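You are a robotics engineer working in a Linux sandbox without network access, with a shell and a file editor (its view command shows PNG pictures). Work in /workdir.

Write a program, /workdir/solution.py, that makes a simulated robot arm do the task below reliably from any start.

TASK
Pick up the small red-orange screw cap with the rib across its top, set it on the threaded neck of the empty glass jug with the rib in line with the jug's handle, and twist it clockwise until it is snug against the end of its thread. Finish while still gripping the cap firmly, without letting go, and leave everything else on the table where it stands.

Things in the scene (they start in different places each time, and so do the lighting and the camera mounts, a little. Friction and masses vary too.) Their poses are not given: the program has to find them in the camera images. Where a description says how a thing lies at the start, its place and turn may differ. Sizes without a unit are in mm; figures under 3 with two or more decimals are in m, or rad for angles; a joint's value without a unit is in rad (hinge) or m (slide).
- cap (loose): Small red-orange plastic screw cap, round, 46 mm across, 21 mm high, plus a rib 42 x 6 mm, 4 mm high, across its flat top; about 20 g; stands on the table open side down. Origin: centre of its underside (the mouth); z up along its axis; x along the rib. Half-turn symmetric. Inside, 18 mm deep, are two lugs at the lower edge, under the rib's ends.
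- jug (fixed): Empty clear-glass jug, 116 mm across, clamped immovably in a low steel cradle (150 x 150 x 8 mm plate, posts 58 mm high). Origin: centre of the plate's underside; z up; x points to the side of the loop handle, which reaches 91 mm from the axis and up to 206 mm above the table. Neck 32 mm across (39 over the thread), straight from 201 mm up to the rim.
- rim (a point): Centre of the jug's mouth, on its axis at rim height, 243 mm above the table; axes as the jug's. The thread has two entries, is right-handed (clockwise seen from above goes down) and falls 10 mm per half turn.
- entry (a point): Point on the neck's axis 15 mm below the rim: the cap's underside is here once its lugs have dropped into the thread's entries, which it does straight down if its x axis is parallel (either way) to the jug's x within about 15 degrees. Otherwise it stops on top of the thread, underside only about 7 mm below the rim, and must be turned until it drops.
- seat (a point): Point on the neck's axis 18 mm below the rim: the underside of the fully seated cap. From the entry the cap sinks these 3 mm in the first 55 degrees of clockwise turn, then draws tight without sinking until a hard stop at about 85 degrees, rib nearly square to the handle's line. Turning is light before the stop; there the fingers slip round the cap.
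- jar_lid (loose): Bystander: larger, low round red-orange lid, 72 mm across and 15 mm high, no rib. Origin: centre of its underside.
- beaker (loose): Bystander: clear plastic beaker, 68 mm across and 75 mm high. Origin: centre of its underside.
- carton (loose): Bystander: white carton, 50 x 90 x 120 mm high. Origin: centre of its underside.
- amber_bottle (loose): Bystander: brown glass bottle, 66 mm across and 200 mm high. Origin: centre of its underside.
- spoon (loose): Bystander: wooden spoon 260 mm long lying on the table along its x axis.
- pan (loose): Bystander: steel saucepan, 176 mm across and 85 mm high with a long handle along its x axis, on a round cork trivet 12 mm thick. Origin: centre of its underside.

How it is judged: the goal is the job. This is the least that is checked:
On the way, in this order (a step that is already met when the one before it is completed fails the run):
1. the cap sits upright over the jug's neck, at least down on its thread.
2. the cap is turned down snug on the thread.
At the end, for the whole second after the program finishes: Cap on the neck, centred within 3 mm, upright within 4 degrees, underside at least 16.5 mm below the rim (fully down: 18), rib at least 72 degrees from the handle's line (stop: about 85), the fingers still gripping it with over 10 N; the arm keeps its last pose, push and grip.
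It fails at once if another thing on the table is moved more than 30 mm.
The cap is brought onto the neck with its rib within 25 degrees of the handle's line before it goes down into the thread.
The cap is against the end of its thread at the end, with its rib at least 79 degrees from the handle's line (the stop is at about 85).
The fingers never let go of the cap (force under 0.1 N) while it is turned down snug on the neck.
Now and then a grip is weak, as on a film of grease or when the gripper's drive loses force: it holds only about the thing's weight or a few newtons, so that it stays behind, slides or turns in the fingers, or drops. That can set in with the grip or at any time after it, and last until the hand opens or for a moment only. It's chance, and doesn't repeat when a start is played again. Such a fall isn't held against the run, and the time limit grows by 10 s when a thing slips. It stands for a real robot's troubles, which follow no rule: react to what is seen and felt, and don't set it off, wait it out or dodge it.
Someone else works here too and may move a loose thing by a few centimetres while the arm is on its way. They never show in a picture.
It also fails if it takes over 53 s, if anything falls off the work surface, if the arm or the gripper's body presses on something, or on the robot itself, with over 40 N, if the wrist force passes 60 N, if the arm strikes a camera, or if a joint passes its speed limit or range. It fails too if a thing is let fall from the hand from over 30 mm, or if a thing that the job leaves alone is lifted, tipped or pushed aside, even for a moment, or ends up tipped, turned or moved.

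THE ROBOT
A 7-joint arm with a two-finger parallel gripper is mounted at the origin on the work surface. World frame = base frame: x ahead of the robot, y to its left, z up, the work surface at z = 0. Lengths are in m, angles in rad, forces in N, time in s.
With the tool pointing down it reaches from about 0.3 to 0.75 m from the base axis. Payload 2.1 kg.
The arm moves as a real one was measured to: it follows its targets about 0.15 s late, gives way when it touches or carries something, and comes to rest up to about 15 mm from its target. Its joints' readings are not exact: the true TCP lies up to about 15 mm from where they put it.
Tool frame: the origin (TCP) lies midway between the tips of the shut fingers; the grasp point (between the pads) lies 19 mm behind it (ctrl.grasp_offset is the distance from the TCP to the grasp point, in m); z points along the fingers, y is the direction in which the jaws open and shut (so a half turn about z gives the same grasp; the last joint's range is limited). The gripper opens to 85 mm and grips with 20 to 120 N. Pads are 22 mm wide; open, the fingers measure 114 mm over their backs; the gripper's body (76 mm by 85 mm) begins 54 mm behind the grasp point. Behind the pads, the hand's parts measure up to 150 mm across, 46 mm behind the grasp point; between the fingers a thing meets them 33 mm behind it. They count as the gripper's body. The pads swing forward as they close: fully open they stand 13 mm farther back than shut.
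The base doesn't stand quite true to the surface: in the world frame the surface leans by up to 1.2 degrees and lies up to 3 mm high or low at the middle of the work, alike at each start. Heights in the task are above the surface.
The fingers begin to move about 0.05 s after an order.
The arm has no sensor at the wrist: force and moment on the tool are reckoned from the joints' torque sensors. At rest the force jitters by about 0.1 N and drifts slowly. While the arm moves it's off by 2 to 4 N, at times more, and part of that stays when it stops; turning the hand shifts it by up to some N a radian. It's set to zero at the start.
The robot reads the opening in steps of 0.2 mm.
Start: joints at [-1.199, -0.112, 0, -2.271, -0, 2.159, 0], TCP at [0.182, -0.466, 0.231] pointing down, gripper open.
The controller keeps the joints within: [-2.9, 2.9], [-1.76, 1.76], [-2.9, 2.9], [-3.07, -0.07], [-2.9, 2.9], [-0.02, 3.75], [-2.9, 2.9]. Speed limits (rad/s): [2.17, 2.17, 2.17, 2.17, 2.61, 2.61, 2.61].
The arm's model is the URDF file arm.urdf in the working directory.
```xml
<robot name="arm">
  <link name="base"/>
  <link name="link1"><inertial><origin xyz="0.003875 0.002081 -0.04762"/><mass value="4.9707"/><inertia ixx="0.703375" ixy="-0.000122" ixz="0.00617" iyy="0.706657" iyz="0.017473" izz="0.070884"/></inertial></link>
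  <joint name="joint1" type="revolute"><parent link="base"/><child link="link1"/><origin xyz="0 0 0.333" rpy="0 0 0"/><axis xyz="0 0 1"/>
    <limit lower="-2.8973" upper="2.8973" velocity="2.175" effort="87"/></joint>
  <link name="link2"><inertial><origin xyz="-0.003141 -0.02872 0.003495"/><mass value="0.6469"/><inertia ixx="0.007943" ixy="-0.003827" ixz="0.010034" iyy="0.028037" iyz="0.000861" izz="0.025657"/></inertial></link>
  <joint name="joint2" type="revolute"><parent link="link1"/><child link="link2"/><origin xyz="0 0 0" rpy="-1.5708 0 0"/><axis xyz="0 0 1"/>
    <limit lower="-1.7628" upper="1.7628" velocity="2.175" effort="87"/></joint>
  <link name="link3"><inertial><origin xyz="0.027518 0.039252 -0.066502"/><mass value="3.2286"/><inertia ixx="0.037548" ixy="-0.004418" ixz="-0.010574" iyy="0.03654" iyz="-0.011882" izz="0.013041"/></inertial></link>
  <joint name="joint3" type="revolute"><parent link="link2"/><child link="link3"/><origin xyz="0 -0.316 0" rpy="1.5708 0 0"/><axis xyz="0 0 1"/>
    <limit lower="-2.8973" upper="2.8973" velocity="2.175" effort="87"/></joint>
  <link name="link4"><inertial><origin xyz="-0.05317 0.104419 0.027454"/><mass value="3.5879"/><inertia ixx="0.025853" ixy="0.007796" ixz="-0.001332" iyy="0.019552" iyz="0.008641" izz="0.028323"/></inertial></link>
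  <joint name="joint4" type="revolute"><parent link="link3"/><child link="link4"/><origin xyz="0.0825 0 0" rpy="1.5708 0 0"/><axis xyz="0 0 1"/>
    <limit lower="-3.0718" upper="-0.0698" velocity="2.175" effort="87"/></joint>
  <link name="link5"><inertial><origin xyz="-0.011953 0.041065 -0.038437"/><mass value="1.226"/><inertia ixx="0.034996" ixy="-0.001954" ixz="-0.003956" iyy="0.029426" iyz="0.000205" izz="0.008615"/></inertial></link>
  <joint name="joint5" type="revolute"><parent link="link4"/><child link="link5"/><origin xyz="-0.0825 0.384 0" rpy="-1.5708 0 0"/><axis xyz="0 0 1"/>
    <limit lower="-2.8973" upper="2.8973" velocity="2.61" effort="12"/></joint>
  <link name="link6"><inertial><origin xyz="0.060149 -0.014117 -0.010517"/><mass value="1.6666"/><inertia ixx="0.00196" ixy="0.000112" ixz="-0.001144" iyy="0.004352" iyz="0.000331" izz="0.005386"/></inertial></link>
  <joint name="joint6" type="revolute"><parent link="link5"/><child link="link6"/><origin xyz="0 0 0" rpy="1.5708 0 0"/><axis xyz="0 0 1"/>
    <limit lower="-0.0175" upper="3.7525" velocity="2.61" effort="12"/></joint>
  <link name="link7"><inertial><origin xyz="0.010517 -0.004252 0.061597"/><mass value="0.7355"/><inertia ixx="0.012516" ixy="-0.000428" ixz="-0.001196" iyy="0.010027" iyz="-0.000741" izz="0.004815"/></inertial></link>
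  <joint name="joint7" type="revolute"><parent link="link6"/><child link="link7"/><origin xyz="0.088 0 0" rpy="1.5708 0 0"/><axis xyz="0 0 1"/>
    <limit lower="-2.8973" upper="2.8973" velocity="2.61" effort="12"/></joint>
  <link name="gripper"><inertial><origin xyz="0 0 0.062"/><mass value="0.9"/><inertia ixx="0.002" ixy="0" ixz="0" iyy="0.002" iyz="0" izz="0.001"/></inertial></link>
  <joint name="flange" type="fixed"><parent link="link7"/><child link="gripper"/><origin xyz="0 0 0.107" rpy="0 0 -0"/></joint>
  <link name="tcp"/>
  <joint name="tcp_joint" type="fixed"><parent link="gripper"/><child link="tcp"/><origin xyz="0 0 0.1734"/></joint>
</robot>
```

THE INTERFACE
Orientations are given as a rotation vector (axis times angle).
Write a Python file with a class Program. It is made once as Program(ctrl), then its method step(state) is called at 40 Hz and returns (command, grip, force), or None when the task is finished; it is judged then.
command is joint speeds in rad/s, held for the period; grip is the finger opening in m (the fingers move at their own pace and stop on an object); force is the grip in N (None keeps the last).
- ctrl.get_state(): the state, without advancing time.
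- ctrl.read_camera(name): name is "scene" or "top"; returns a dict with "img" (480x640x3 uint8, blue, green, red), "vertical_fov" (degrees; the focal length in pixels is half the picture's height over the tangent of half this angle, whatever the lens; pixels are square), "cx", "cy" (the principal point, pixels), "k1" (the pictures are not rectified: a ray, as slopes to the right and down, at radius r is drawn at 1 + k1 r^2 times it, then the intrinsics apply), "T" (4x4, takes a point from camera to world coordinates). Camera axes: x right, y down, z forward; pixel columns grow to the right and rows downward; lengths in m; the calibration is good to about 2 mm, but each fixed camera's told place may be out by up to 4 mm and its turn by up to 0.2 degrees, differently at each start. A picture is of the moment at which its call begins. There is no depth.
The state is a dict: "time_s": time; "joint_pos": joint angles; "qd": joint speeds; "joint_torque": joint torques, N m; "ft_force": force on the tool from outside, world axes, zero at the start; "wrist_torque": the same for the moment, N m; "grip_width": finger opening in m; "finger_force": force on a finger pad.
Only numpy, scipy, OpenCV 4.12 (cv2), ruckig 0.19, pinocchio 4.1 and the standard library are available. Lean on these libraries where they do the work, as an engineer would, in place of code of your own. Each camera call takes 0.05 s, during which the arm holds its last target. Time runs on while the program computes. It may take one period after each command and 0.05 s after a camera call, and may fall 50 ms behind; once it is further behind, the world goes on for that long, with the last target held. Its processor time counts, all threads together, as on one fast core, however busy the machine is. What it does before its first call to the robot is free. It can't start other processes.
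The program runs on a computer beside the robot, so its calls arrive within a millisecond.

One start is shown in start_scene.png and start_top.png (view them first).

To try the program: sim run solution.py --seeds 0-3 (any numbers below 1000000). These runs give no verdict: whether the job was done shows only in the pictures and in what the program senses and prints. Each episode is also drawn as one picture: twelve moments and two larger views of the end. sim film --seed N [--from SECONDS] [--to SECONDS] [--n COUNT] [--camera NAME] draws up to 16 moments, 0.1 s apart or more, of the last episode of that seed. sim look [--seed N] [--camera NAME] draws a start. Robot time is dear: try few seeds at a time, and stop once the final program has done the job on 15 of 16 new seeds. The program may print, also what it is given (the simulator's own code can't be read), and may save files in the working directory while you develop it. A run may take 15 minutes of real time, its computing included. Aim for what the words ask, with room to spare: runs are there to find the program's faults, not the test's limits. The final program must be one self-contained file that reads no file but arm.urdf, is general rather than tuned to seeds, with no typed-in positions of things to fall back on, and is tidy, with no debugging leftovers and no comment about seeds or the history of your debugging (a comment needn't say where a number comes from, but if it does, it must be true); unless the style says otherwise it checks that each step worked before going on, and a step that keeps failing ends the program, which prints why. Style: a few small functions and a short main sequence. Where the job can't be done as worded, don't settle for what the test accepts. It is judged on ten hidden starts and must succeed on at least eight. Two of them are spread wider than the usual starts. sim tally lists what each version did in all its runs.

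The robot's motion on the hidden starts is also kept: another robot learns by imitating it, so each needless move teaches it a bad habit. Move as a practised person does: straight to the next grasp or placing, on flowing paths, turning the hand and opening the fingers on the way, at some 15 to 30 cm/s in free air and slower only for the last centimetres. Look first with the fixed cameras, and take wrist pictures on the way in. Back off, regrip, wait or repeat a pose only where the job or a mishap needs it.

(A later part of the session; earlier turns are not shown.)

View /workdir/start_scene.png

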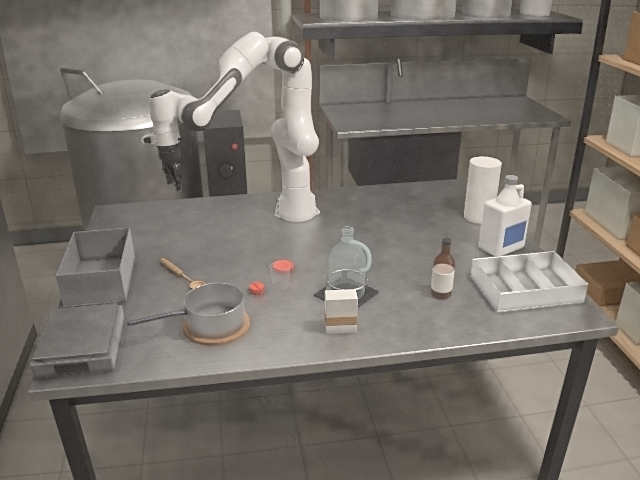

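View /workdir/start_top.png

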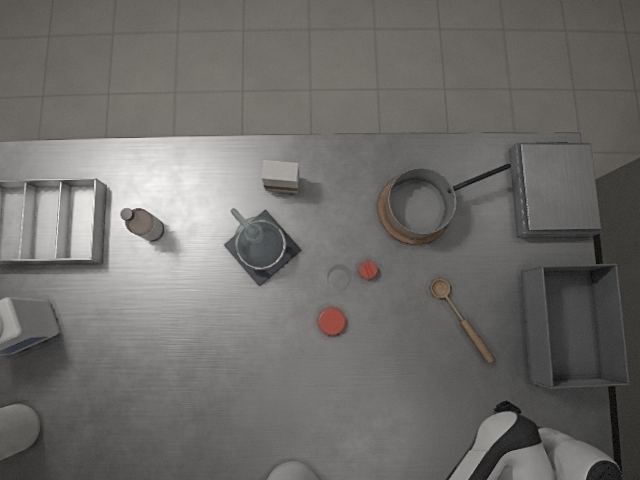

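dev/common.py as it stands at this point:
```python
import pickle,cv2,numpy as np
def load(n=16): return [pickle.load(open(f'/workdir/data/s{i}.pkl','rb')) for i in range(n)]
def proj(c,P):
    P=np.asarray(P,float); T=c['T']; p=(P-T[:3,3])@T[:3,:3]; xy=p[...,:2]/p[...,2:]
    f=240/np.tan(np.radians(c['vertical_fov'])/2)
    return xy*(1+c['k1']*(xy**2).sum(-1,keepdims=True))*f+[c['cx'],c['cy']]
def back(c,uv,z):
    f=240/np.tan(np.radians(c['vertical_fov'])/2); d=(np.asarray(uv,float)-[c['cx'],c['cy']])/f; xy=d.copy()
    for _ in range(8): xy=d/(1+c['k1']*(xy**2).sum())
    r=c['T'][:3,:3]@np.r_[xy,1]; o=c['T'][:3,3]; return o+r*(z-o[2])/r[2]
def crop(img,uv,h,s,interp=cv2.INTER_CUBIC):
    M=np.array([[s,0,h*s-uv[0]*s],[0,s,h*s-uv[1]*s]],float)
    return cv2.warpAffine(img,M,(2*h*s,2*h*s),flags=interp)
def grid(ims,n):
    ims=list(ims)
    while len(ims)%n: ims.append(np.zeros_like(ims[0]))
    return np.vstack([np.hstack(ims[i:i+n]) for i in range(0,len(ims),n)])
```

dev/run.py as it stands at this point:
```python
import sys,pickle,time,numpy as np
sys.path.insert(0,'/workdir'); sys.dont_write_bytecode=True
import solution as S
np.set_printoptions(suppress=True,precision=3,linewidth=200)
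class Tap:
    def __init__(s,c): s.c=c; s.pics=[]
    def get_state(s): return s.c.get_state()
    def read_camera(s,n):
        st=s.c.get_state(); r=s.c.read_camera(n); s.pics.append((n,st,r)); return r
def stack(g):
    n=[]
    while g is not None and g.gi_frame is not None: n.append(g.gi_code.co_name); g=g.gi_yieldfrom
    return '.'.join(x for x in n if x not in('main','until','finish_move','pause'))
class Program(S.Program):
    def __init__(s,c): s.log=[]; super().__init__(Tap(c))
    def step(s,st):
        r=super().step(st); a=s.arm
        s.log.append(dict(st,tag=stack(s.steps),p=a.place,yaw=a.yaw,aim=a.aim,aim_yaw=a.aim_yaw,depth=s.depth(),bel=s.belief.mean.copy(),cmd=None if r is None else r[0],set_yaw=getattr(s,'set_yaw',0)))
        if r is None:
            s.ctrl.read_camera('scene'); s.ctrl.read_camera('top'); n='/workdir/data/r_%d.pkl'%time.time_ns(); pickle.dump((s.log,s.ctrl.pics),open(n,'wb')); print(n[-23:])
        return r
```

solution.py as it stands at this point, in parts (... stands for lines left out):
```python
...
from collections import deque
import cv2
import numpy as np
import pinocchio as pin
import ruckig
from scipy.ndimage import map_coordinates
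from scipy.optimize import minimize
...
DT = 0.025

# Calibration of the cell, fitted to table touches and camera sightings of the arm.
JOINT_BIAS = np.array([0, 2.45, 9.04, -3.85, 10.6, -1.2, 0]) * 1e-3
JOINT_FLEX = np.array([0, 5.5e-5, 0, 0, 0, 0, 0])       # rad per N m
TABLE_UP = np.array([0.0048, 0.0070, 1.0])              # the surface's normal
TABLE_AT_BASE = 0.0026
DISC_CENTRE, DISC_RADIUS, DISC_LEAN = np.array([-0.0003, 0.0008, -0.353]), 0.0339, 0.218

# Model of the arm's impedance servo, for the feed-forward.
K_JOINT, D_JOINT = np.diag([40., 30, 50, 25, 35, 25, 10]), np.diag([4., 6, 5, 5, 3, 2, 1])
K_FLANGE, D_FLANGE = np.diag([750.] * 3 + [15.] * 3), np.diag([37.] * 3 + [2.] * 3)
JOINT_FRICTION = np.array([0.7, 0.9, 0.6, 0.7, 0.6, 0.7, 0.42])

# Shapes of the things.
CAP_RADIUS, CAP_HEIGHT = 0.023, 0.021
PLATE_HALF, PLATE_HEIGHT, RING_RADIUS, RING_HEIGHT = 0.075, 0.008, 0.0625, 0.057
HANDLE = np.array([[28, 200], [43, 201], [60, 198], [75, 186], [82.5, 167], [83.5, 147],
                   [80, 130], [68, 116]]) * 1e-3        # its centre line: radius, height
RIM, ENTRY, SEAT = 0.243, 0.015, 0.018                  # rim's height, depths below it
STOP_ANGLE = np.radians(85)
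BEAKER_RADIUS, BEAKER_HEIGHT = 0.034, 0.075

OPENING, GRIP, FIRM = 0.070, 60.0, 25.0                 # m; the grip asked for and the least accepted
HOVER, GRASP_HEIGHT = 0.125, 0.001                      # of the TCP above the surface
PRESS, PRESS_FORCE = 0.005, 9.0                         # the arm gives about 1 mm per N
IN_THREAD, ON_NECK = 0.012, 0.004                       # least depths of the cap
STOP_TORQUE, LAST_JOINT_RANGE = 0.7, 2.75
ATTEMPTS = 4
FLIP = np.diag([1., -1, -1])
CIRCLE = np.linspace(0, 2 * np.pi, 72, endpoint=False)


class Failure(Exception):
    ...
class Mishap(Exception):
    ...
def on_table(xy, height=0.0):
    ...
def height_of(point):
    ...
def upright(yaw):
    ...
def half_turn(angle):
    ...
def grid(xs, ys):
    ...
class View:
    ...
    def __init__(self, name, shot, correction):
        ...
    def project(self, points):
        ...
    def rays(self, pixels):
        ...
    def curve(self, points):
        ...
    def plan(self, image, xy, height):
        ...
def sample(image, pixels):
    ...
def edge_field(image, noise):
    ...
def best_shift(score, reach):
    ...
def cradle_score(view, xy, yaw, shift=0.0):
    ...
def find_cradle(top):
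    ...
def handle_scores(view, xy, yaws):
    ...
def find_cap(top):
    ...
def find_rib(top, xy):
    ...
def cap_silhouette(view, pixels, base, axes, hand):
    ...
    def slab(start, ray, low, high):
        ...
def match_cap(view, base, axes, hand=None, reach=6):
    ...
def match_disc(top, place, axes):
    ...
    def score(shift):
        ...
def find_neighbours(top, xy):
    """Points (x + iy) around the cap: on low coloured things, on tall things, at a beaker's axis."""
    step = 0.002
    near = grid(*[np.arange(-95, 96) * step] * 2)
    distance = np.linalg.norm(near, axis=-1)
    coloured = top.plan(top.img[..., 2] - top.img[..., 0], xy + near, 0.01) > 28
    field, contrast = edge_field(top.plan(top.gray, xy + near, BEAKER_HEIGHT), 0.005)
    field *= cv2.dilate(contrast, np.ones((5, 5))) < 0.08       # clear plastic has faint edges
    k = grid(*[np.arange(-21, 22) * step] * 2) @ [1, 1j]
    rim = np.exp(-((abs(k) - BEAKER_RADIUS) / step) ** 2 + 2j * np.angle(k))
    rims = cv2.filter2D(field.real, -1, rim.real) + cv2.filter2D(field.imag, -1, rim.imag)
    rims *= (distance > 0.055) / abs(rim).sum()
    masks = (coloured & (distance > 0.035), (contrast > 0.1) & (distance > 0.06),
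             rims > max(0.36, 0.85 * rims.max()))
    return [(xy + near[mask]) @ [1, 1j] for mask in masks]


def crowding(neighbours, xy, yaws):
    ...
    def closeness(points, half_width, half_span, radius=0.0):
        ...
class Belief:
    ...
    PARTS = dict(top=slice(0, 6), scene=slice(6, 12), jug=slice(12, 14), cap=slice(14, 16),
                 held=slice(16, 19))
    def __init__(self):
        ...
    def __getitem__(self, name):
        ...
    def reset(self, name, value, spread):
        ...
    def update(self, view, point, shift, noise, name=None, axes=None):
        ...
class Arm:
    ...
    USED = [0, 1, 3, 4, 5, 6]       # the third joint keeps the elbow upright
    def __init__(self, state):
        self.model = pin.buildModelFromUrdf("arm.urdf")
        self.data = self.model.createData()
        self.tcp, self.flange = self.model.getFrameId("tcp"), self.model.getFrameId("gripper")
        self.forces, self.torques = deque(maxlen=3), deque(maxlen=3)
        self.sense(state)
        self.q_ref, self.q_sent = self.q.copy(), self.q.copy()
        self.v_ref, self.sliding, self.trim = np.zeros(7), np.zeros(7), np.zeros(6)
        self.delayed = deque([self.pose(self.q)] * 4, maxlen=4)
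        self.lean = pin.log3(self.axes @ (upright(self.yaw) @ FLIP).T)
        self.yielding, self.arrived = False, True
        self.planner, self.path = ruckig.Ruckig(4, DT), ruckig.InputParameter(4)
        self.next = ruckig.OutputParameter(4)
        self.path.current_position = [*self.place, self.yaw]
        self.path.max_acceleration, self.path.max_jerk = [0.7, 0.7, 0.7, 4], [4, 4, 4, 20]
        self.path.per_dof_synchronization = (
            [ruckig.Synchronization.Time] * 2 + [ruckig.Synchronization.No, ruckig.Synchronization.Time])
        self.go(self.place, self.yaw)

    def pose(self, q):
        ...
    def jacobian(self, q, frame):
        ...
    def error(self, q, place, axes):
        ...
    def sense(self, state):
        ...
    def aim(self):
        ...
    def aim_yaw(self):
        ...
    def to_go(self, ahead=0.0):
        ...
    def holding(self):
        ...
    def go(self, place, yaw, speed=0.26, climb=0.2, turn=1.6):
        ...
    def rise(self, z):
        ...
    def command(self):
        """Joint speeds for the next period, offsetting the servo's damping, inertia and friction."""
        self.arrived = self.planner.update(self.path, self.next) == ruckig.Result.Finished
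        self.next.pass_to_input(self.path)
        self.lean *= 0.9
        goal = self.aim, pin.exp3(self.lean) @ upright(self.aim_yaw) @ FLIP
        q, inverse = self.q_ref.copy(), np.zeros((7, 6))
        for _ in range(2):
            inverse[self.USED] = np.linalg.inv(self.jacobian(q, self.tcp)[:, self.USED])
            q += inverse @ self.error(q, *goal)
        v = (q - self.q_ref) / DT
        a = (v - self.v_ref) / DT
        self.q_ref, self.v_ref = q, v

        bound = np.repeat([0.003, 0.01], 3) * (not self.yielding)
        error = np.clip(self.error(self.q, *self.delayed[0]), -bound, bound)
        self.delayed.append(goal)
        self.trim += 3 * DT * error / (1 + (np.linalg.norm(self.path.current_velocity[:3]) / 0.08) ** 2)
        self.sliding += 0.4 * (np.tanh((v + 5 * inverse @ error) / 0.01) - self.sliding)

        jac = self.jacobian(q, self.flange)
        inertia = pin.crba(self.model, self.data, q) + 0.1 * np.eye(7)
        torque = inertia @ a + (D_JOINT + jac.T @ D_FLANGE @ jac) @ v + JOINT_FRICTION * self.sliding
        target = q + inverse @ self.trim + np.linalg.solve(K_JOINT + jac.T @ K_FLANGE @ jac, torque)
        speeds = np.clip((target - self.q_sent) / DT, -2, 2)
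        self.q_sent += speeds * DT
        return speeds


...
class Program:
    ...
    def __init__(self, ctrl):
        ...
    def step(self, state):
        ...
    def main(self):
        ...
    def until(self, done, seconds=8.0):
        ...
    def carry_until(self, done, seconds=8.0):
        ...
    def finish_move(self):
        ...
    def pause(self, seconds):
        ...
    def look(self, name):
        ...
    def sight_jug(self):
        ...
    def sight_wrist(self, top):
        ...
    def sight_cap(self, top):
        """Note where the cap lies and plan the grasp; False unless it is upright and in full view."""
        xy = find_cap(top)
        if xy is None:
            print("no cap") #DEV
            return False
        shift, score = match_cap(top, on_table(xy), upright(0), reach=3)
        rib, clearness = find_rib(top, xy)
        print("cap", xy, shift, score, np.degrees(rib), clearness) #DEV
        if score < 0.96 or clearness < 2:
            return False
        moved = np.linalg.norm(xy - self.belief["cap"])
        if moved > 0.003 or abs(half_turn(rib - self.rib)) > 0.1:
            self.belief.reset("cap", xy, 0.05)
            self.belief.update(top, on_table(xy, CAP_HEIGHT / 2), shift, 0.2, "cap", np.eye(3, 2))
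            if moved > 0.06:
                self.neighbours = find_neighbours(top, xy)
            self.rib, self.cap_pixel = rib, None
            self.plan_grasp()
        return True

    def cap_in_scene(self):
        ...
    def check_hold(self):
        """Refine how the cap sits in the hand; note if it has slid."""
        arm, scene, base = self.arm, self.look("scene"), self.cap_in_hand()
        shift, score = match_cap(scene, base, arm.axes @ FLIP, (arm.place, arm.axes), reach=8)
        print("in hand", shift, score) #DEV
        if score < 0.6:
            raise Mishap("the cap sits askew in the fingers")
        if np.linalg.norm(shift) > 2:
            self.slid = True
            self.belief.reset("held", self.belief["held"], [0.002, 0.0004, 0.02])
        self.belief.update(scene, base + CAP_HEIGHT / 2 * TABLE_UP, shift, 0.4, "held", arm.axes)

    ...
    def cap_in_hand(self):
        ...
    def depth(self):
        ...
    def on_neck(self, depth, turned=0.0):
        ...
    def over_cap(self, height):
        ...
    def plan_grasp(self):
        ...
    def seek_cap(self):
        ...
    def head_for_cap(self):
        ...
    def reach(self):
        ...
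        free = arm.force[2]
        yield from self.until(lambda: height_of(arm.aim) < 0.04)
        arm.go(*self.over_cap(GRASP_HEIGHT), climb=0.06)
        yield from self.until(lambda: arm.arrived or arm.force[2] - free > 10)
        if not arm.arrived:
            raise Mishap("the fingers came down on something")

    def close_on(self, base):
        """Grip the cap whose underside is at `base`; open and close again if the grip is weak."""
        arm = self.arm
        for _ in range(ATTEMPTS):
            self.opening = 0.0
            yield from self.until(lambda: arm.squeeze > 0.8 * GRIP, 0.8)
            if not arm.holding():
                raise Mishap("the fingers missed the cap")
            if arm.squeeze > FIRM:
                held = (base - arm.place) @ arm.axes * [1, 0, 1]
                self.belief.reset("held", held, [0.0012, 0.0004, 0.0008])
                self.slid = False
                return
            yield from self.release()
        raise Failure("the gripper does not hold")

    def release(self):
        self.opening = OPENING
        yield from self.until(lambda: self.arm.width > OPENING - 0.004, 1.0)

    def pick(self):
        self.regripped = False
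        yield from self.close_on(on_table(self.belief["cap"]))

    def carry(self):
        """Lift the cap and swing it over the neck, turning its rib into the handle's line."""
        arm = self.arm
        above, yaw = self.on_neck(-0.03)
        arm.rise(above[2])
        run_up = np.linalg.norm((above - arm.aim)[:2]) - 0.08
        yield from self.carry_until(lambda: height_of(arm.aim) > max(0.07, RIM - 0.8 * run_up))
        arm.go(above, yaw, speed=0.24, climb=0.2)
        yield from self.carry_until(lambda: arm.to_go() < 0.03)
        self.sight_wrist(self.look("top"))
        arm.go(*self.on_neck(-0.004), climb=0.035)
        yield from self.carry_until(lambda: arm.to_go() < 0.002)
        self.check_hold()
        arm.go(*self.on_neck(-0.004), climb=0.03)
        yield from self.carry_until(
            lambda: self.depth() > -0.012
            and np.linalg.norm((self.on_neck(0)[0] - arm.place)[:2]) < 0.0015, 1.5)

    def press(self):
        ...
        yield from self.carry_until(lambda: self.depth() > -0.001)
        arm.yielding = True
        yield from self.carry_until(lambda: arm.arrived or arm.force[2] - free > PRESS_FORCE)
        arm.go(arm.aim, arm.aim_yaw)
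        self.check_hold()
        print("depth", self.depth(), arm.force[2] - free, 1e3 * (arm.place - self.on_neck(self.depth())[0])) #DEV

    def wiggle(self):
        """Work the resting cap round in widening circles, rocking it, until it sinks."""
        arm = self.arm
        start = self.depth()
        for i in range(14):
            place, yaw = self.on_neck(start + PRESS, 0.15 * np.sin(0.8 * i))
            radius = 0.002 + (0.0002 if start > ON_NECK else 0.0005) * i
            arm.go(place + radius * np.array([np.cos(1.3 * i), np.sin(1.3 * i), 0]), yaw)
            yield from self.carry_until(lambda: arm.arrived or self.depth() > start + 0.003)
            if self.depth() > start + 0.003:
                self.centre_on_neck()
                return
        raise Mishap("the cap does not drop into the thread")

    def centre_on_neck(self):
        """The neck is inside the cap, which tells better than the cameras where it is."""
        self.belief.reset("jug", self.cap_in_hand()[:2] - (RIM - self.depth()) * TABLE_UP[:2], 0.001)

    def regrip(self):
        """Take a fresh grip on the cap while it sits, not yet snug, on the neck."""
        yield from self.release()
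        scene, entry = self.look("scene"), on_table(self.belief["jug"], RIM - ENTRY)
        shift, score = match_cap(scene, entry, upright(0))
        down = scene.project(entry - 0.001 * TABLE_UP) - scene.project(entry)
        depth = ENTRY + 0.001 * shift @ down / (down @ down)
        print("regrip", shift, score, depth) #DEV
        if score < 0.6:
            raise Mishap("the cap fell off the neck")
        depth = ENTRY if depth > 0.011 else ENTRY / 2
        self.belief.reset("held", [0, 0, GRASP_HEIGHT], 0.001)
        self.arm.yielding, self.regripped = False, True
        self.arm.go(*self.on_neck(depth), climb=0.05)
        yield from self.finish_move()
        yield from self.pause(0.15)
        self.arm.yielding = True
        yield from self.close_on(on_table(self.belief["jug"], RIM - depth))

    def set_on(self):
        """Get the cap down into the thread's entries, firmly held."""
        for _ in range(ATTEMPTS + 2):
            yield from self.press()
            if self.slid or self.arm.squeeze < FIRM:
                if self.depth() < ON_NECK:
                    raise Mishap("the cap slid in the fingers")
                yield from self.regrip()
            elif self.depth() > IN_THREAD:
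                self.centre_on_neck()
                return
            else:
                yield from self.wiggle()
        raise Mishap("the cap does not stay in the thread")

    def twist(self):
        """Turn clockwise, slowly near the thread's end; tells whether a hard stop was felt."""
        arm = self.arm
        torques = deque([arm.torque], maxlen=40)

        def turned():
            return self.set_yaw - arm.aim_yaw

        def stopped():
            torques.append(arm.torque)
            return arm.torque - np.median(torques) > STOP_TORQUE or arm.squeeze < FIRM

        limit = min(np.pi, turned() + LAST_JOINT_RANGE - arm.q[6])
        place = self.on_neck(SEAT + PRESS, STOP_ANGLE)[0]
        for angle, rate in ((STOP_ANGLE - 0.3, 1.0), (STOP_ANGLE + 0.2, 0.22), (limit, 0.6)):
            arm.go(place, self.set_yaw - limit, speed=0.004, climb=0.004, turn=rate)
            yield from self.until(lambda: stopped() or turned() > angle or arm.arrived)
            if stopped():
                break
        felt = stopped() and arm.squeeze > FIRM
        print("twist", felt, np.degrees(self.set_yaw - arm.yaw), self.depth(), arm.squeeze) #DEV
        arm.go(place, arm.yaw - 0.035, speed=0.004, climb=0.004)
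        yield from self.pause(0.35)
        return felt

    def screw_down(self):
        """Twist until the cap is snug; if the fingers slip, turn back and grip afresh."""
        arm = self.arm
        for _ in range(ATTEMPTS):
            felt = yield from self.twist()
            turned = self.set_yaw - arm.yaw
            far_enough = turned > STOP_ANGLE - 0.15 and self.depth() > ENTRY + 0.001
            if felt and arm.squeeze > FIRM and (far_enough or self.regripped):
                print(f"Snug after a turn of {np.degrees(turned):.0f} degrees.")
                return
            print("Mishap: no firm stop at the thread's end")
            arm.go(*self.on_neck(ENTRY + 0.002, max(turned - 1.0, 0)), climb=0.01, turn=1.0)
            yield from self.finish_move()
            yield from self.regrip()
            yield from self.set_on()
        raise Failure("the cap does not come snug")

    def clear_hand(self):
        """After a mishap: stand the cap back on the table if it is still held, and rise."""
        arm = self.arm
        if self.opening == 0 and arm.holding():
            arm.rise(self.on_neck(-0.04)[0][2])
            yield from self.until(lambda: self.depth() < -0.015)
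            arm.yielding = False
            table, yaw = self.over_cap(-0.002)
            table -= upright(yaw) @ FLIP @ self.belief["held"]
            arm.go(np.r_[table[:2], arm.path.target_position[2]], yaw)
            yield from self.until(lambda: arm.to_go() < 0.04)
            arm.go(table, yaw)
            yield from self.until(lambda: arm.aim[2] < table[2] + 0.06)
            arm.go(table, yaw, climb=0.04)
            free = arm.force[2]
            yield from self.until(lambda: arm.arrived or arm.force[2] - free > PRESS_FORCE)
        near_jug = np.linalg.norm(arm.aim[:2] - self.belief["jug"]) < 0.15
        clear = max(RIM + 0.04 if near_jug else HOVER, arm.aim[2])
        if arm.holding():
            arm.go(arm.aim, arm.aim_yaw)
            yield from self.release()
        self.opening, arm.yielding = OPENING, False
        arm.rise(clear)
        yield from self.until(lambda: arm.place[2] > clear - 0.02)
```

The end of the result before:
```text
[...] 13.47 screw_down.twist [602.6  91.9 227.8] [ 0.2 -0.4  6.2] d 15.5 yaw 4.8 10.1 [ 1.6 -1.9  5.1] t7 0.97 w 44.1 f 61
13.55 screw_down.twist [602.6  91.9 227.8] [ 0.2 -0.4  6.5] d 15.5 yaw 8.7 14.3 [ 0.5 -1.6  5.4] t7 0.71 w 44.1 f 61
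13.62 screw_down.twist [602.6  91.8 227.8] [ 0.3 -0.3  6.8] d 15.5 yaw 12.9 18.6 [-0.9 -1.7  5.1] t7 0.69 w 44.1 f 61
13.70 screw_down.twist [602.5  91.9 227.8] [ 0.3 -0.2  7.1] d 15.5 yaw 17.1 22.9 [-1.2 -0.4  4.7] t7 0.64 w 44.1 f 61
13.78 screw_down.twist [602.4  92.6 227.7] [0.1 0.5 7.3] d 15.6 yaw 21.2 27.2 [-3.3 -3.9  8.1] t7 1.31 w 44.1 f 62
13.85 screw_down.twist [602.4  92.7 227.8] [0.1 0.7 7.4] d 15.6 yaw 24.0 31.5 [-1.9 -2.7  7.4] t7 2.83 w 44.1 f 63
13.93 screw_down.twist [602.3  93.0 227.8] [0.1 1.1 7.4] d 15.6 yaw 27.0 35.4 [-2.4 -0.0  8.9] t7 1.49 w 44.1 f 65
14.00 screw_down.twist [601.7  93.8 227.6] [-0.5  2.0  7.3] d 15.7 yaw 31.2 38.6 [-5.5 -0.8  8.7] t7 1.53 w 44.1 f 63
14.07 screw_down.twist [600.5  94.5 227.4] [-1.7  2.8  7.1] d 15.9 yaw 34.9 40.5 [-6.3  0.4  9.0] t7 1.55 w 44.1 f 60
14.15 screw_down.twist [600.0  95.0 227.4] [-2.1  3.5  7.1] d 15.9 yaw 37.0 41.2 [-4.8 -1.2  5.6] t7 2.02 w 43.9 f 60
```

```bash
cd /workdir; cat > dev/pics.py <<'E'
from common import *
import sys
A=[]
for f in sys.argv[1:]:
    log,pics=pickle.load(open('data/'+f,'rb')); row=[]
    P=log[-1]['p']+[0,0,.005]
    for n,st,c in pics:
        if n=='scene' and st['time_s']>5:
            im=crop(c['img'],proj(c,P),16,9); cv2.putText(im,'%.1f'%st['time_s'],(3,14),0,.5,(0,255,0)); row.append(im)
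    A+=row[-6:]+[np.zeros_like(im)]*(6-len(row))
cv2.imwrite('dev/a.png',grid(A,6))
E
python3 dev/pics.py r_1799216104019638025.pkl r_1799216140923241673.pkl r_1799216094303471916.pkl r_1799216126906553896.pkl
```

View /workdir/dev/a.png

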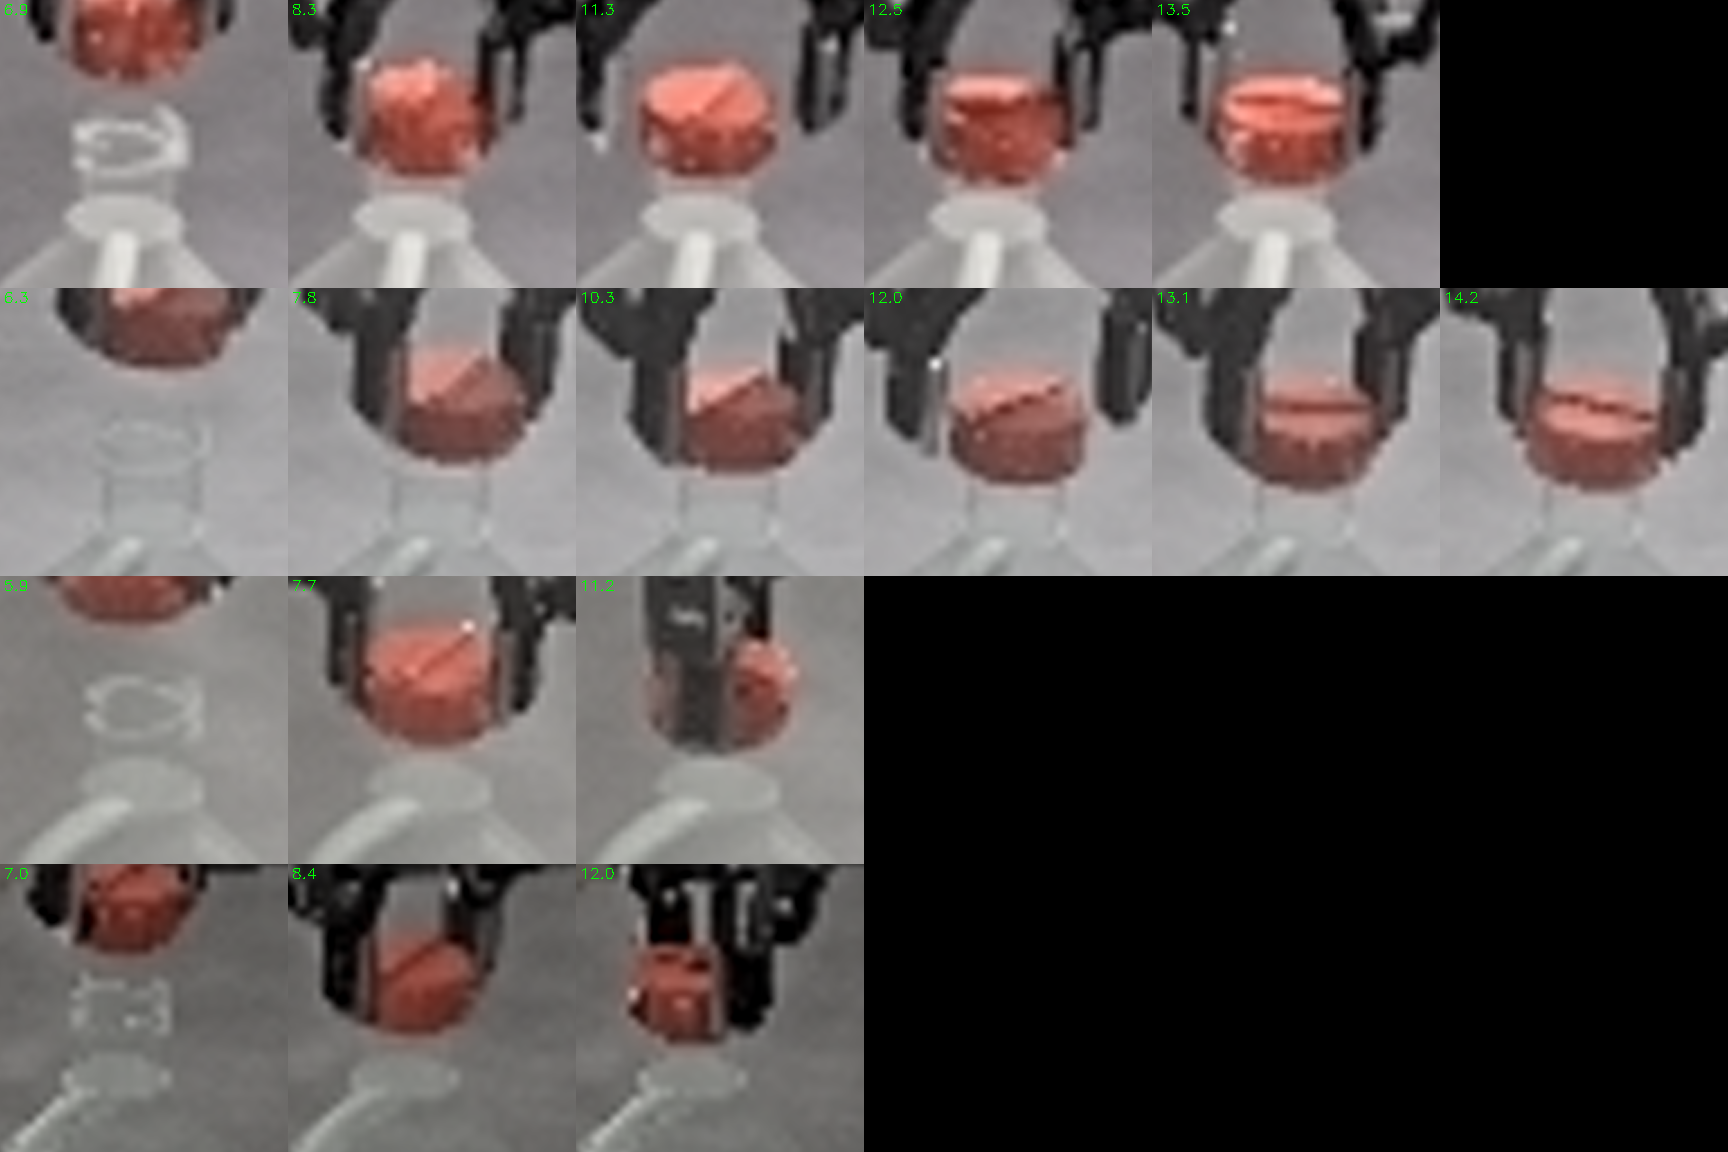

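```bash
cd /workdir; cat > dev/bias.py <<'E'
import sys,glob,pickle,io,contextlib; sys.path.insert(0,'/workdir')
import numpy as np, cv2, solution as S
np.set_printoptions(suppress=True,precision=2,linewidth=200)
out=[]
for f in sorted(glob.glob('data/r_*.pkl')):
    log,pics=pickle.load(open(f,'rb')); tw=[l for l in log if l['tag'].endswith('twist')]
    if not tw or not tw[0]['tag'].startswith('screw'): continue
    t0=tw[0]['time_s']; tw=[l for l in tw if l['time_s']<t0+1.3]
    tops=[p for p in pics if p[0]=='top']; scs=[p for p in pics if p[0]=='scene']
    top=S.View('top',tops[0][2],np.zeros(6)); sc=S.View('scene',scs[0][2],np.zeros(6)); xy,yaw=S.find_cradle(top); sh,_=S.best_shift(lambda s:S.cradle_score(sc,xy,yaw,s),7)
    n,st,c=[p for p in scs if p[1]['time_s']<=t0][-1]; a=S.Arm(st); v=S.View('scene',c,np.zeros(6)); v.centre=v.centre+sh
    base=S.on_table(xy,S.RIM-S.ENTRY); hand=(base+[0,0,.001],a.axes); r=[]
    r.append(S.match_cap(v,base,a.axes@S.FLIP,hand)[0]); red=v.red
    v.red=60*red/(v.img[...,2]+60); v.red*=3; r.append(S.match_cap(v,base,a.axes@S.FLIP,hand)[0])
    # top-only estimate of the jug against where the cap ran
    B=S.Belief(); B.reset('jug',xy,.05); B.update(top,S.on_table(xy,.03),np.zeros(2),.2,'jug',np.eye(3,2))
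    for n,st,c in tops[1:-1]:
        if st['time_s']<.6: continue
        b=S.Arm(st); v=S.View('top',c,B['top']); s,q,cen=S.match_disc(v,*b.pose(np.r_[b.q[:6],0])); B.update(v,cen,s,.35)
    p=np.mean([l['p'] for l in tw],0); truth=p[:2]-p[2]*S.TABLE_UP[:2]; e1=(B['jug']-truth)*1e3
    v=S.View('scene',scs[0][2],B['scene']); pt=S.on_table(B['jug'],.03); B.update(v,pt,sc.project(S.on_table(xy,.03))+sh-v.project(pt),.3,'jug',np.eye(3,2)); e2=(B['jug']-truth)*1e3
    l=[l for l in log if 'press' in l['tag']][0]; e3=(l['aim'][:2]-l['aim'][2]*S.TABLE_UP[:2]-truth)*1e3
    out.append(np.r_[r[0],r[1],e1,e2,e3]); print(f[-10:],out[-1],xy)
print(np.mean(out,0),np.std(out,0),sep='\n')
E
python3 dev/bias.py
cat > dev/nb.py <<'E'
import sys; sys.path.insert(0,'/workdir')
from common import *
import solution as S
A=[]; shots=[d['top'][0] for d in load()]; shots.append(dict(shots[0],img=cv2.imread('start_top.png')))
for c in shots:
    top=S.View('top',c,np.zeros(6)); xy=S.find_cap(top); nb=S.find_neighbours(top,xy); ax=np.arange(.16,-.16,-.001); g=xy+S.grid(ax,ax)
    im=np.clip(top.plan(top.img,g,.03)*1.4,0,255).astype(np.uint8); px=lambda z:(int(160-(z.imag-xy[1])*1e3),int(160-(z.real-xy[0])*1e3))
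    for pts,col in zip(nb,[(0,255,255),(255,0,0),(0,255,0)]):
        for z in pts: cv2.circle(im,px(z),0 if col[2] else 1,col,-1)
    y=np.radians(np.arange(0,360,5)); k=S.crowding(nb,xy,y)
    cv2.polylines(im,[np.array([px(xy@[1,1j]+1j*np.exp(1j*a)*(.02+.01*min(v,8))) for a,v in zip(y,k)])],True,(255,255,255)); A.append(im)
cv2.imwrite('dev/a.png',grid(A,6))
E
python3 dev/nb.py
```

View /workdir/dev/a.png

```text
735758.pkl [ 0.47 -0.72  0.46 -0.89 -1.17 -0.3  -1.4  -0.28 -0.58 -0.5 ] [0.61 0.27]
471916.pkl [-0.55 -0.98 -0.65 -0.75 -1.79 -0.59 -1.88 -0.4   0.   -0.16] [0.66 0.04]
072733.pkl [-0.38 -0.78 -0.38 -1.14 -0.08  1.88 -0.19  2.03  1.23  2.04] [0.45 0.04]
638025.pkl [ 0.08 -0.79  0.33 -0.68 -1.44 -0.47 -1.51 -0.67 -0.21 -0.55] [0.57 0.21]
553896.pkl [ 0.14 -0.89  0.11 -0.9  -0.22  1.8  -0.41  1.26  0.24  0.32] [0.38 0.19]
241673.pkl [-0.49 -1.23 -0.31 -1.07  0.24  1.32  0.36  1.66  1.26  1.61] [0.6  0.09]
[-0.12 -0.9  -0.07 -0.9  -0.74  0.61 -0.84  0.6   0.32  0.46]
[0.37 0.17 0.4  0.16 0.76 1.08 0.81 1.08 0.7  1.01]
```

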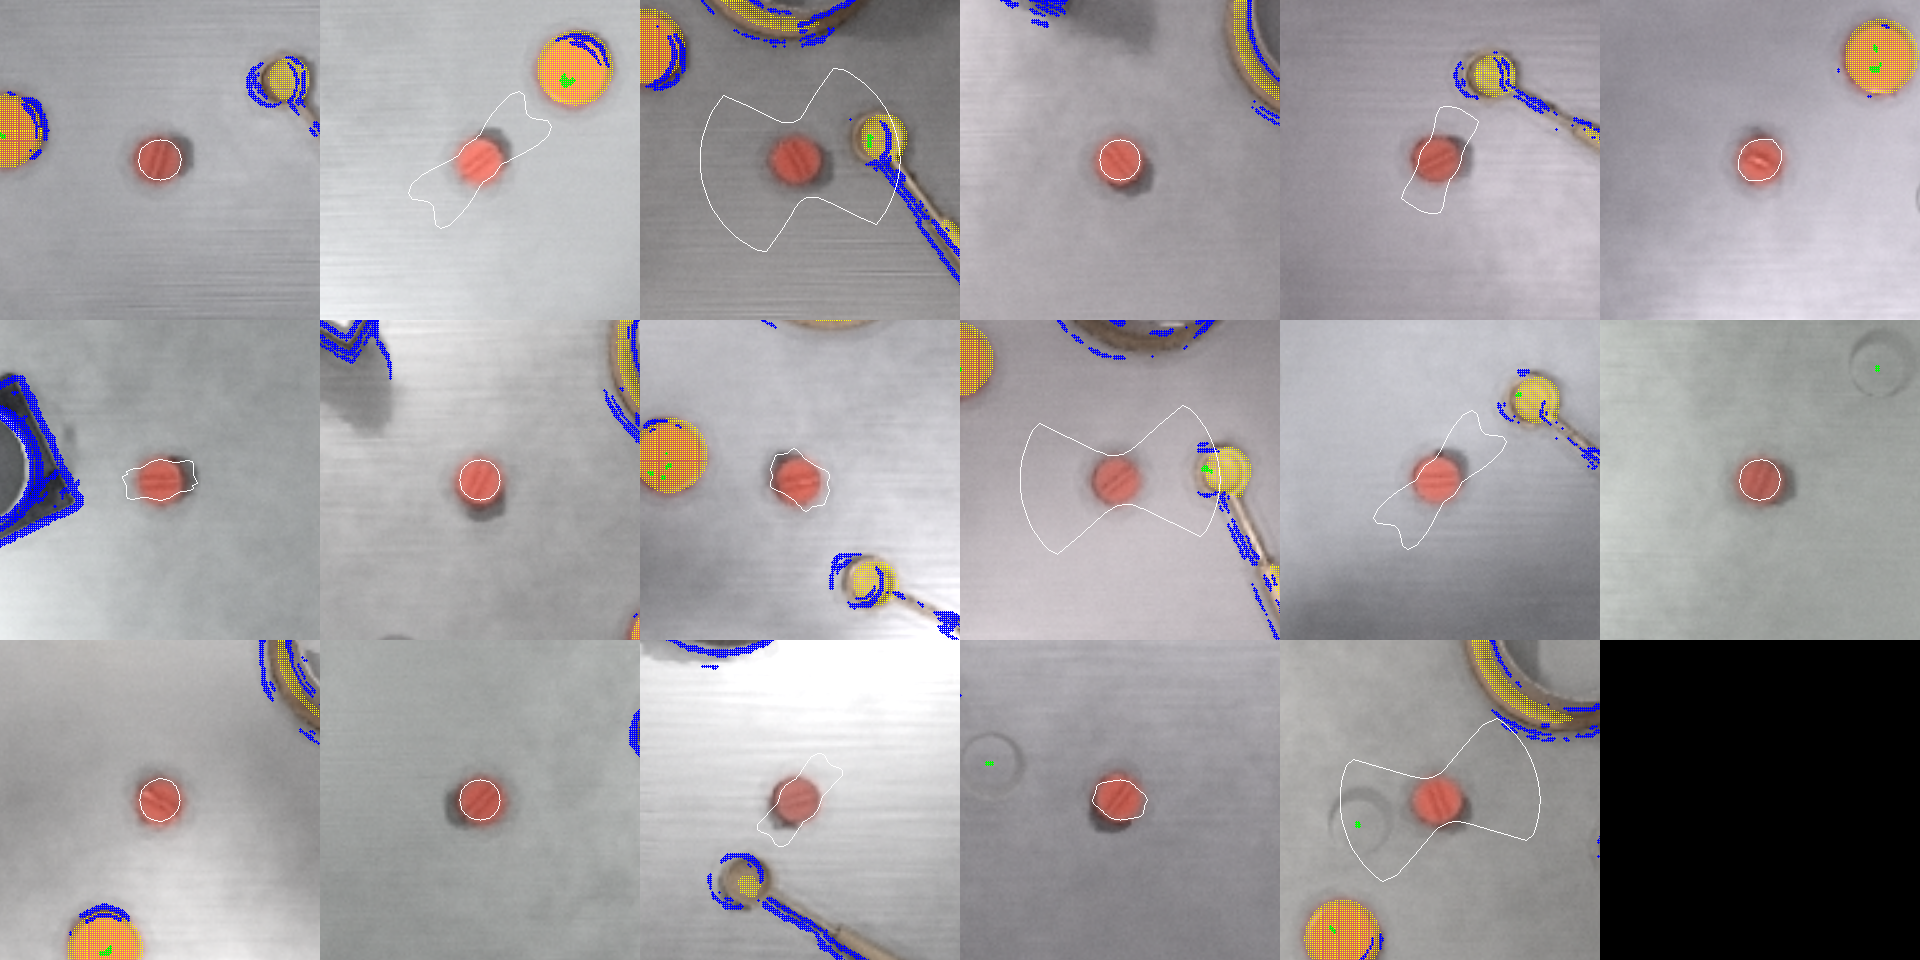

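```bash
cd /workdir; mkdir -p data/r1; mv data/r_* data/r1; python3 - <<'E'
s=open('solution.py').read()
def rep(a,b):
    global s
    assert s.count(a)==1,(a,s.count(a)); s=s.replace(a,b)
def between(a,b,new):
    global s
    i=s.index(a); j=s.index(b,i); s=s[:i]+new+s[j:]
rep('''    coloured = top.plan(top.img[..., 2] - top.img[..., 0], xy + near, 0.01) > 28
''','''    warmth = top.img[..., 2] - top.img[..., 0]
    coloured = top.plan(warmth, xy + near, 0.01) > 28
''')
rep('''    field *= cv2.dilate(contrast, np.ones((5, 5))) < 0.08       # clear plastic has faint edges
''','''    field *= cv2.dilate(contrast, np.ones((5, 5))) < 0.08       # clear plastic has faint edges
    field *= cv2.dilate(top.plan(warmth, xy + near, BEAKER_HEIGHT), np.ones((7, 7))) < 28
''')
rep("0.0339, 0.218\n","0.0339, 0.218\nHELD_CAP_SHIFT = np.array([0, -0.9])                    # pixels: it shows a little high in the scene\n")
rep('''        print("in hand"''','''        shift -= HELD_CAP_SHIFT
        print("in hand"''')
rep("score < 0.96 or","score < 0.93 or"); rep("moved > 0.003 or abs(half_turn(rib - self.rib)) > 0.1","moved > 0.006 or abs(half_turn(rib - self.rib)) > 0.2")
rep("np.linalg.norm(shift) > 2:","np.linalg.norm(shift) > 1.5:")
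rep('''        error = np.clip(self.error(self.q, *self.delayed[0]), -bound, bound)
''','''        self.lag = self.error(self.q, *self.delayed[0])
        error = np.clip(self.lag, -bound, bound)
''')
rep("self.v_ref, self.sliding, self.trim = np.zeros(7), np.zeros(7), np.zeros(6)","self.v_ref, self.sliding = np.zeros(7), np.zeros(7)\n        self.lag, self.trim = np.zeros(6), np.zeros(6)")
rep("STOP_TORQUE, LAST_JOINT_RANGE = 0.7, 2.75","STOP_TORQUE, STOP_LAG, LAST_JOINT_RANGE = 0.55, 0.02, 2.75")
between("    def close_on(","    def carry(",'''    def release(self, opening=OPENING):
        self.opening = opening
        yield from self.until(lambda: self.arm.width > opening - 0.004, 1.0)

    def close_on(self, base, opening=OPENING):
        """Grip the cap whose underside is at `base`; open and close again if the grip is weak."""
        arm = self.arm
        for attempt in range(ATTEMPTS):
            self.opening = 0.0
            yield from self.until(lambda: arm.squeeze > 0.8 * GRIP, 0.7)
            if not arm.holding():
                raise Mishap("the fingers missed the cap")
            if arm.squeeze > FIRM:
                held = (base - arm.place) @ arm.axes * [1, 0, 1]
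                self.belief.reset("held", held, [0.0012, 0.0004, 0.0008])
                self.slid = False
                return
            print("Mishap: weak grip")
            yield from self.release(min(opening + 0.006 * attempt, OPENING))
        raise Failure("the gripper does not hold")

    def pick(self):
        self.regrips = 0
        yield from self.close_on(on_table(self.belief["cap"]))

''')
between("    def wiggle(","    def centre_on_neck",'''    def wiggle(self):
        """Work the resting cap round in widening circles, rocking it, until it sinks."""
        arm = self.arm
        start = self.depth()
        for i in range(14):
            place, yaw = self.on_neck(start + 0.8 * PRESS, 0.015 * i * np.sin(0.8 * i))
            radius = 0.0035 + (0.0002 if start > ON_NECK else 0.0005) * i
            arm.go(place - radius * np.array([np.cos(1.4 * i), np.sin(1.4 * i), 0]), yaw)
            yield from self.carry_until(lambda: arm.arrived or self.depth() > start + 0.003)
            if self.depth() > start + 0.003:
                self.centre_on_neck()
                return
        raise Mishap("the cap does not drop into the thread")

''')
between("    def regrip(","    def set_on",'''    def regrip(self, depth):
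        """Take a fresh grip on the neck, briefly: a free cap runs down the thread by itself."""
        self.belief.reset("held", [0, 0, GRASP_HEIGHT], 0.001)
        self.arm.go(*self.on_neck(depth), climb=0.03, turn=1.2)
        yield from self.finish_move()
        yield from self.pause(0.1)
        opening = min(0.054 + 0.005 * self.regrips, OPENING)
        self.regrips += 1
        yield from self.release(opening)
        yield from self.close_on(on_table(self.belief["jug"], RIM - depth), opening)
        self.belief.reset("held", self.belief["held"], [0.0012, 0.0004, 0.005])

''')
rep('''                yield from self.regrip()
            elif''','''                print("Mishap: the grip gave way on the neck")
                yield from self.regrip(min(self.depth(), ENTRY))
            elif''')
between("    def twist(","    def clear_hand",'''    def twist(self, rate):
        """Turn clockwise, slowly near the thread's end; tells whether a hard stop was felt."""
        arm = self.arm
        torques = deque([arm.torque], maxlen=40)

        def blocked():
            return arm.torque - np.median(torques) > STOP_TORQUE and arm.lag[5] < -STOP_LAG

        def over(angle):
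            torques.append(arm.torque)
            return blocked() or arm.squeeze < FIRM or arm.arrived or self.set_yaw - arm.aim_yaw > angle

        last_yaw = max(self.set_yaw - np.pi, arm.yaw - LAST_JOINT_RANGE + arm.q[6])
        place = self.on_neck(SEAT + PRESS, STOP_ANGLE)[0]
        for angle, turn in ((STOP_ANGLE - 0.28, rate), (STOP_ANGLE + 0.25, 0.25), (np.pi, 0.5)):
            arm.go(place, last_yaw, speed=0.004, climb=0.004, turn=turn)
            yield from self.until(lambda: over(angle))
            if blocked() or arm.squeeze < FIRM:
                break
        felt = blocked()
        print("twist", felt, np.degrees(self.set_yaw - arm.yaw), self.depth(), arm.squeeze) #DEV
        arm.go(arm.aim, arm.yaw - (0.025 if felt else 0.2 * turn))
        yield from self.pause(0.4)
        return felt

    def screw_down(self):
        """Twist until the cap is snug; if the fingers slip, turn back and grip afresh."""
        arm = self.arm
        slipped = self.regrips > 0      # then the cap may be further round than the hand
        for _ in range(ATTEMPTS):
            felt = yield from self.twist(0.45 if slipped else 1.0)
            turned = self.set_yaw - arm.yaw
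            if felt and arm.squeeze > FIRM and (slipped or turned > STOP_ANGLE / 2):
                print(f"The cap is snug; the hand turned {np.degrees(turned):.0f} degrees.")
                return
            print("Mishap: no firm stop at the thread's end")
            slipped = slipped or not felt
            if felt or arm.squeeze < FIRM or turned > STOP_ANGLE + 0.3:
                yield from self.regrip(ENTRY)
                yield from self.set_on()
        raise Failure("the cap does not come snug")

''')
open('solution.py','w').write(s)
E
cat > dev/go.sh <<'E'
#!/bin/bash
cd /workdir; sim run dev/run.py --seeds $1 > dev/out_$1.txt 2>&1; grep -vE 'drawn|cradle|handle|disc|printed:|    cap |scene moved \[-? ?-?0' dev/out_$1.txt | sed 's/peaks (forces smoothed over 0.04 s; joint_speed as a share of its limit)//; s/\(\.[0-9]\{4\}\)[0-9]*/\1/g'
E
chmod +x dev/go.sh; dev/go.sh 16-23
```

```text
seed 16: ran (13.7 s, 0.23 s of it while the program computed)
  : {'wrist_N': 6.99, 'joint_speed': 0.48}; upsets: ['cap was moved 20 mm at 1.8 s']
    yaws -0.1504 2.6450 0.8782 0.1720
    yaws -0.4142 2.4161 1.4394 0.4429
    in hand [-0.781  0.43 ] 0.9895
    in hand [-0.35   0.163] 0.9884
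    depth 0.0148 6.8714 [ 1.26  0.82 -0.03]
    twist True 90.4463 0.0179 62.1235
    The cap is snug; the hand turned 91 degrees.
    1799216324972264853.pkl
seed 17: ran (12.87 s, 0.19 s of it while the program computed)
  : {'wrist_N': 6.07, 'joint_speed': 0.38}
    yaws -0.3102 0.3166 0.1854 0.0159
    in hand [-0.116  0.108] 0.9818
    in hand [ 0.114 -0.017] 0.9828
    depth 0.0149 8.0711 [ 0.796  0.157 -0.021]
    twist True 89.1157 0.0179 60.7720
    The cap is snug; the hand turned 90 degrees.
    1799216324294810479.pkl
seed 18: ran (20.77 s, 0.1 s of it while the program computed)
  : {'wrist_N': 6.08, 'joint_speed': 0.38}; upsets: ['cap was moved 35 mm at 2.0 s']
    yaws -0.3885 0.2683 0.2862 0.1017
    yaws -0.4374 0.3241 0.2036 0.0117
    Mishap: the cap slipped out of the fingers
    no cap
    no cap
    yaws -0.2650 0.3569 0.5552 0.0056
    in hand [0.02  0.338] 0.9867
    in hand [0.38  0.094] 0.9868
    depth 0.0153 6.1460 [ 1.031  0.461 -0.025]
    twist True 85.2074 0.0180 60.4542
    The cap is snug; the hand turned 86 degrees.
    1799216367052195175.pkl
seed 19: ran (14.45 s, 0.23 s of it while the program computed)
  : {'wrist_N': 13.6, 'joint_speed': 0.45}
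    yaws 0.6377 2.7683 0.8706 0.0019
    in hand [0.434 0.147] 0.9844
    in hand [0.526 0.072] 0.9876
    depth 0.0068 9.5654 [ 1.74   0.643 -0.03 ]
    in hand [-0.022  0.313] 0.9930
    depth 0.0146 6.3251 [ 1.299  0.696 -0.028]
    twist True 90.0677 0.0178 61.5077
    The cap is snug; the hand turned 91 degrees.
    1799216330232099798.pkl
seed 20: ran (13.62 s, 0.12 s of it while the program computed)
  : {'wrist_N': 8.91, 'joint_speed': 0.38}; upsets: ['cap was moved 26 mm at 1.2 s']
    yaws -0.6567 -0.0347 0.1631 0.0645
    yaws -0.6580 -0.0360 0.8526 0.7269
    in hand [-0.128 -0.015] 0.9779
    in hand [ 0.043 -0.291] 0.9789
    depth 0.0146 4.9371 [ 1.862  1.062 -0.027]
    twist True 89.7882 0.0177 61.2108
    The cap is snug; the hand turned 90 degrees.
    1799216353676083249.pkl
seed 21: ran (13.7 s, 0.15 s of it while the program computed)
  : {'wrist_N': 6.19, 'joint_speed': 0.26}
    yaws -1.3802 0.0954 0.9355 0.1773
    in hand [0.385 0.697] 0.9770
    in hand [-0.039 -0.669] 0.9845
    depth 0.0180 0.6190 [-0.399  0.21  -0.015]
    Mishap: the grip gave way on the neck
    in hand [-0.059  0.727] 0.9831
    depth 0.0170 0.9577 [ 0.122 -0.071 -0.016]
    twist True 63.4985 0.0185 60.7496
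    The cap is snug; the hand turned 66 degrees.
    1799216363992947198.pkl
seed 22: ran (12.98 s, 0.26 s of it while the program computed)
  : {'wrist_N': 5.47, 'joint_speed': 0.38}
    yaws -0.8369 0.6647 3.7272 3.2738
    in hand [0.308 0.736] 0.9726
    in hand [0.032 0.088] 0.9770
    depth 0.0150 5.5486 [ 0.737  0.509 -0.023]
    twist True 89.0377 0.0180 60.5637
    The cap is snug; the hand turned 90 degrees.
    1799216360445592319.pkl
seed 23: ran (14.08 s, 0.26 s of it while the program computed)
  : {'wrist_N': 5.58, 'joint_speed': 0.38}; upsets: ['cap was moved 27 mm at 2.0 s']
    yaws -1.5874 0.6243 1.9784 0.6641
    yaws -1.5571 0.6546 0.9416 0.1255
    in hand [0.262 0.498] 0.9661
    in hand [0.168 0.307] 0.9730
    depth 0.0152 3.9797 [ 0.427  0.056 -0.021]
    twist True 89.7824 0.0182 61.2706
    The cap is snug; the hand turned 90 degrees.
    1799216383484379936.pkl
8 run
```

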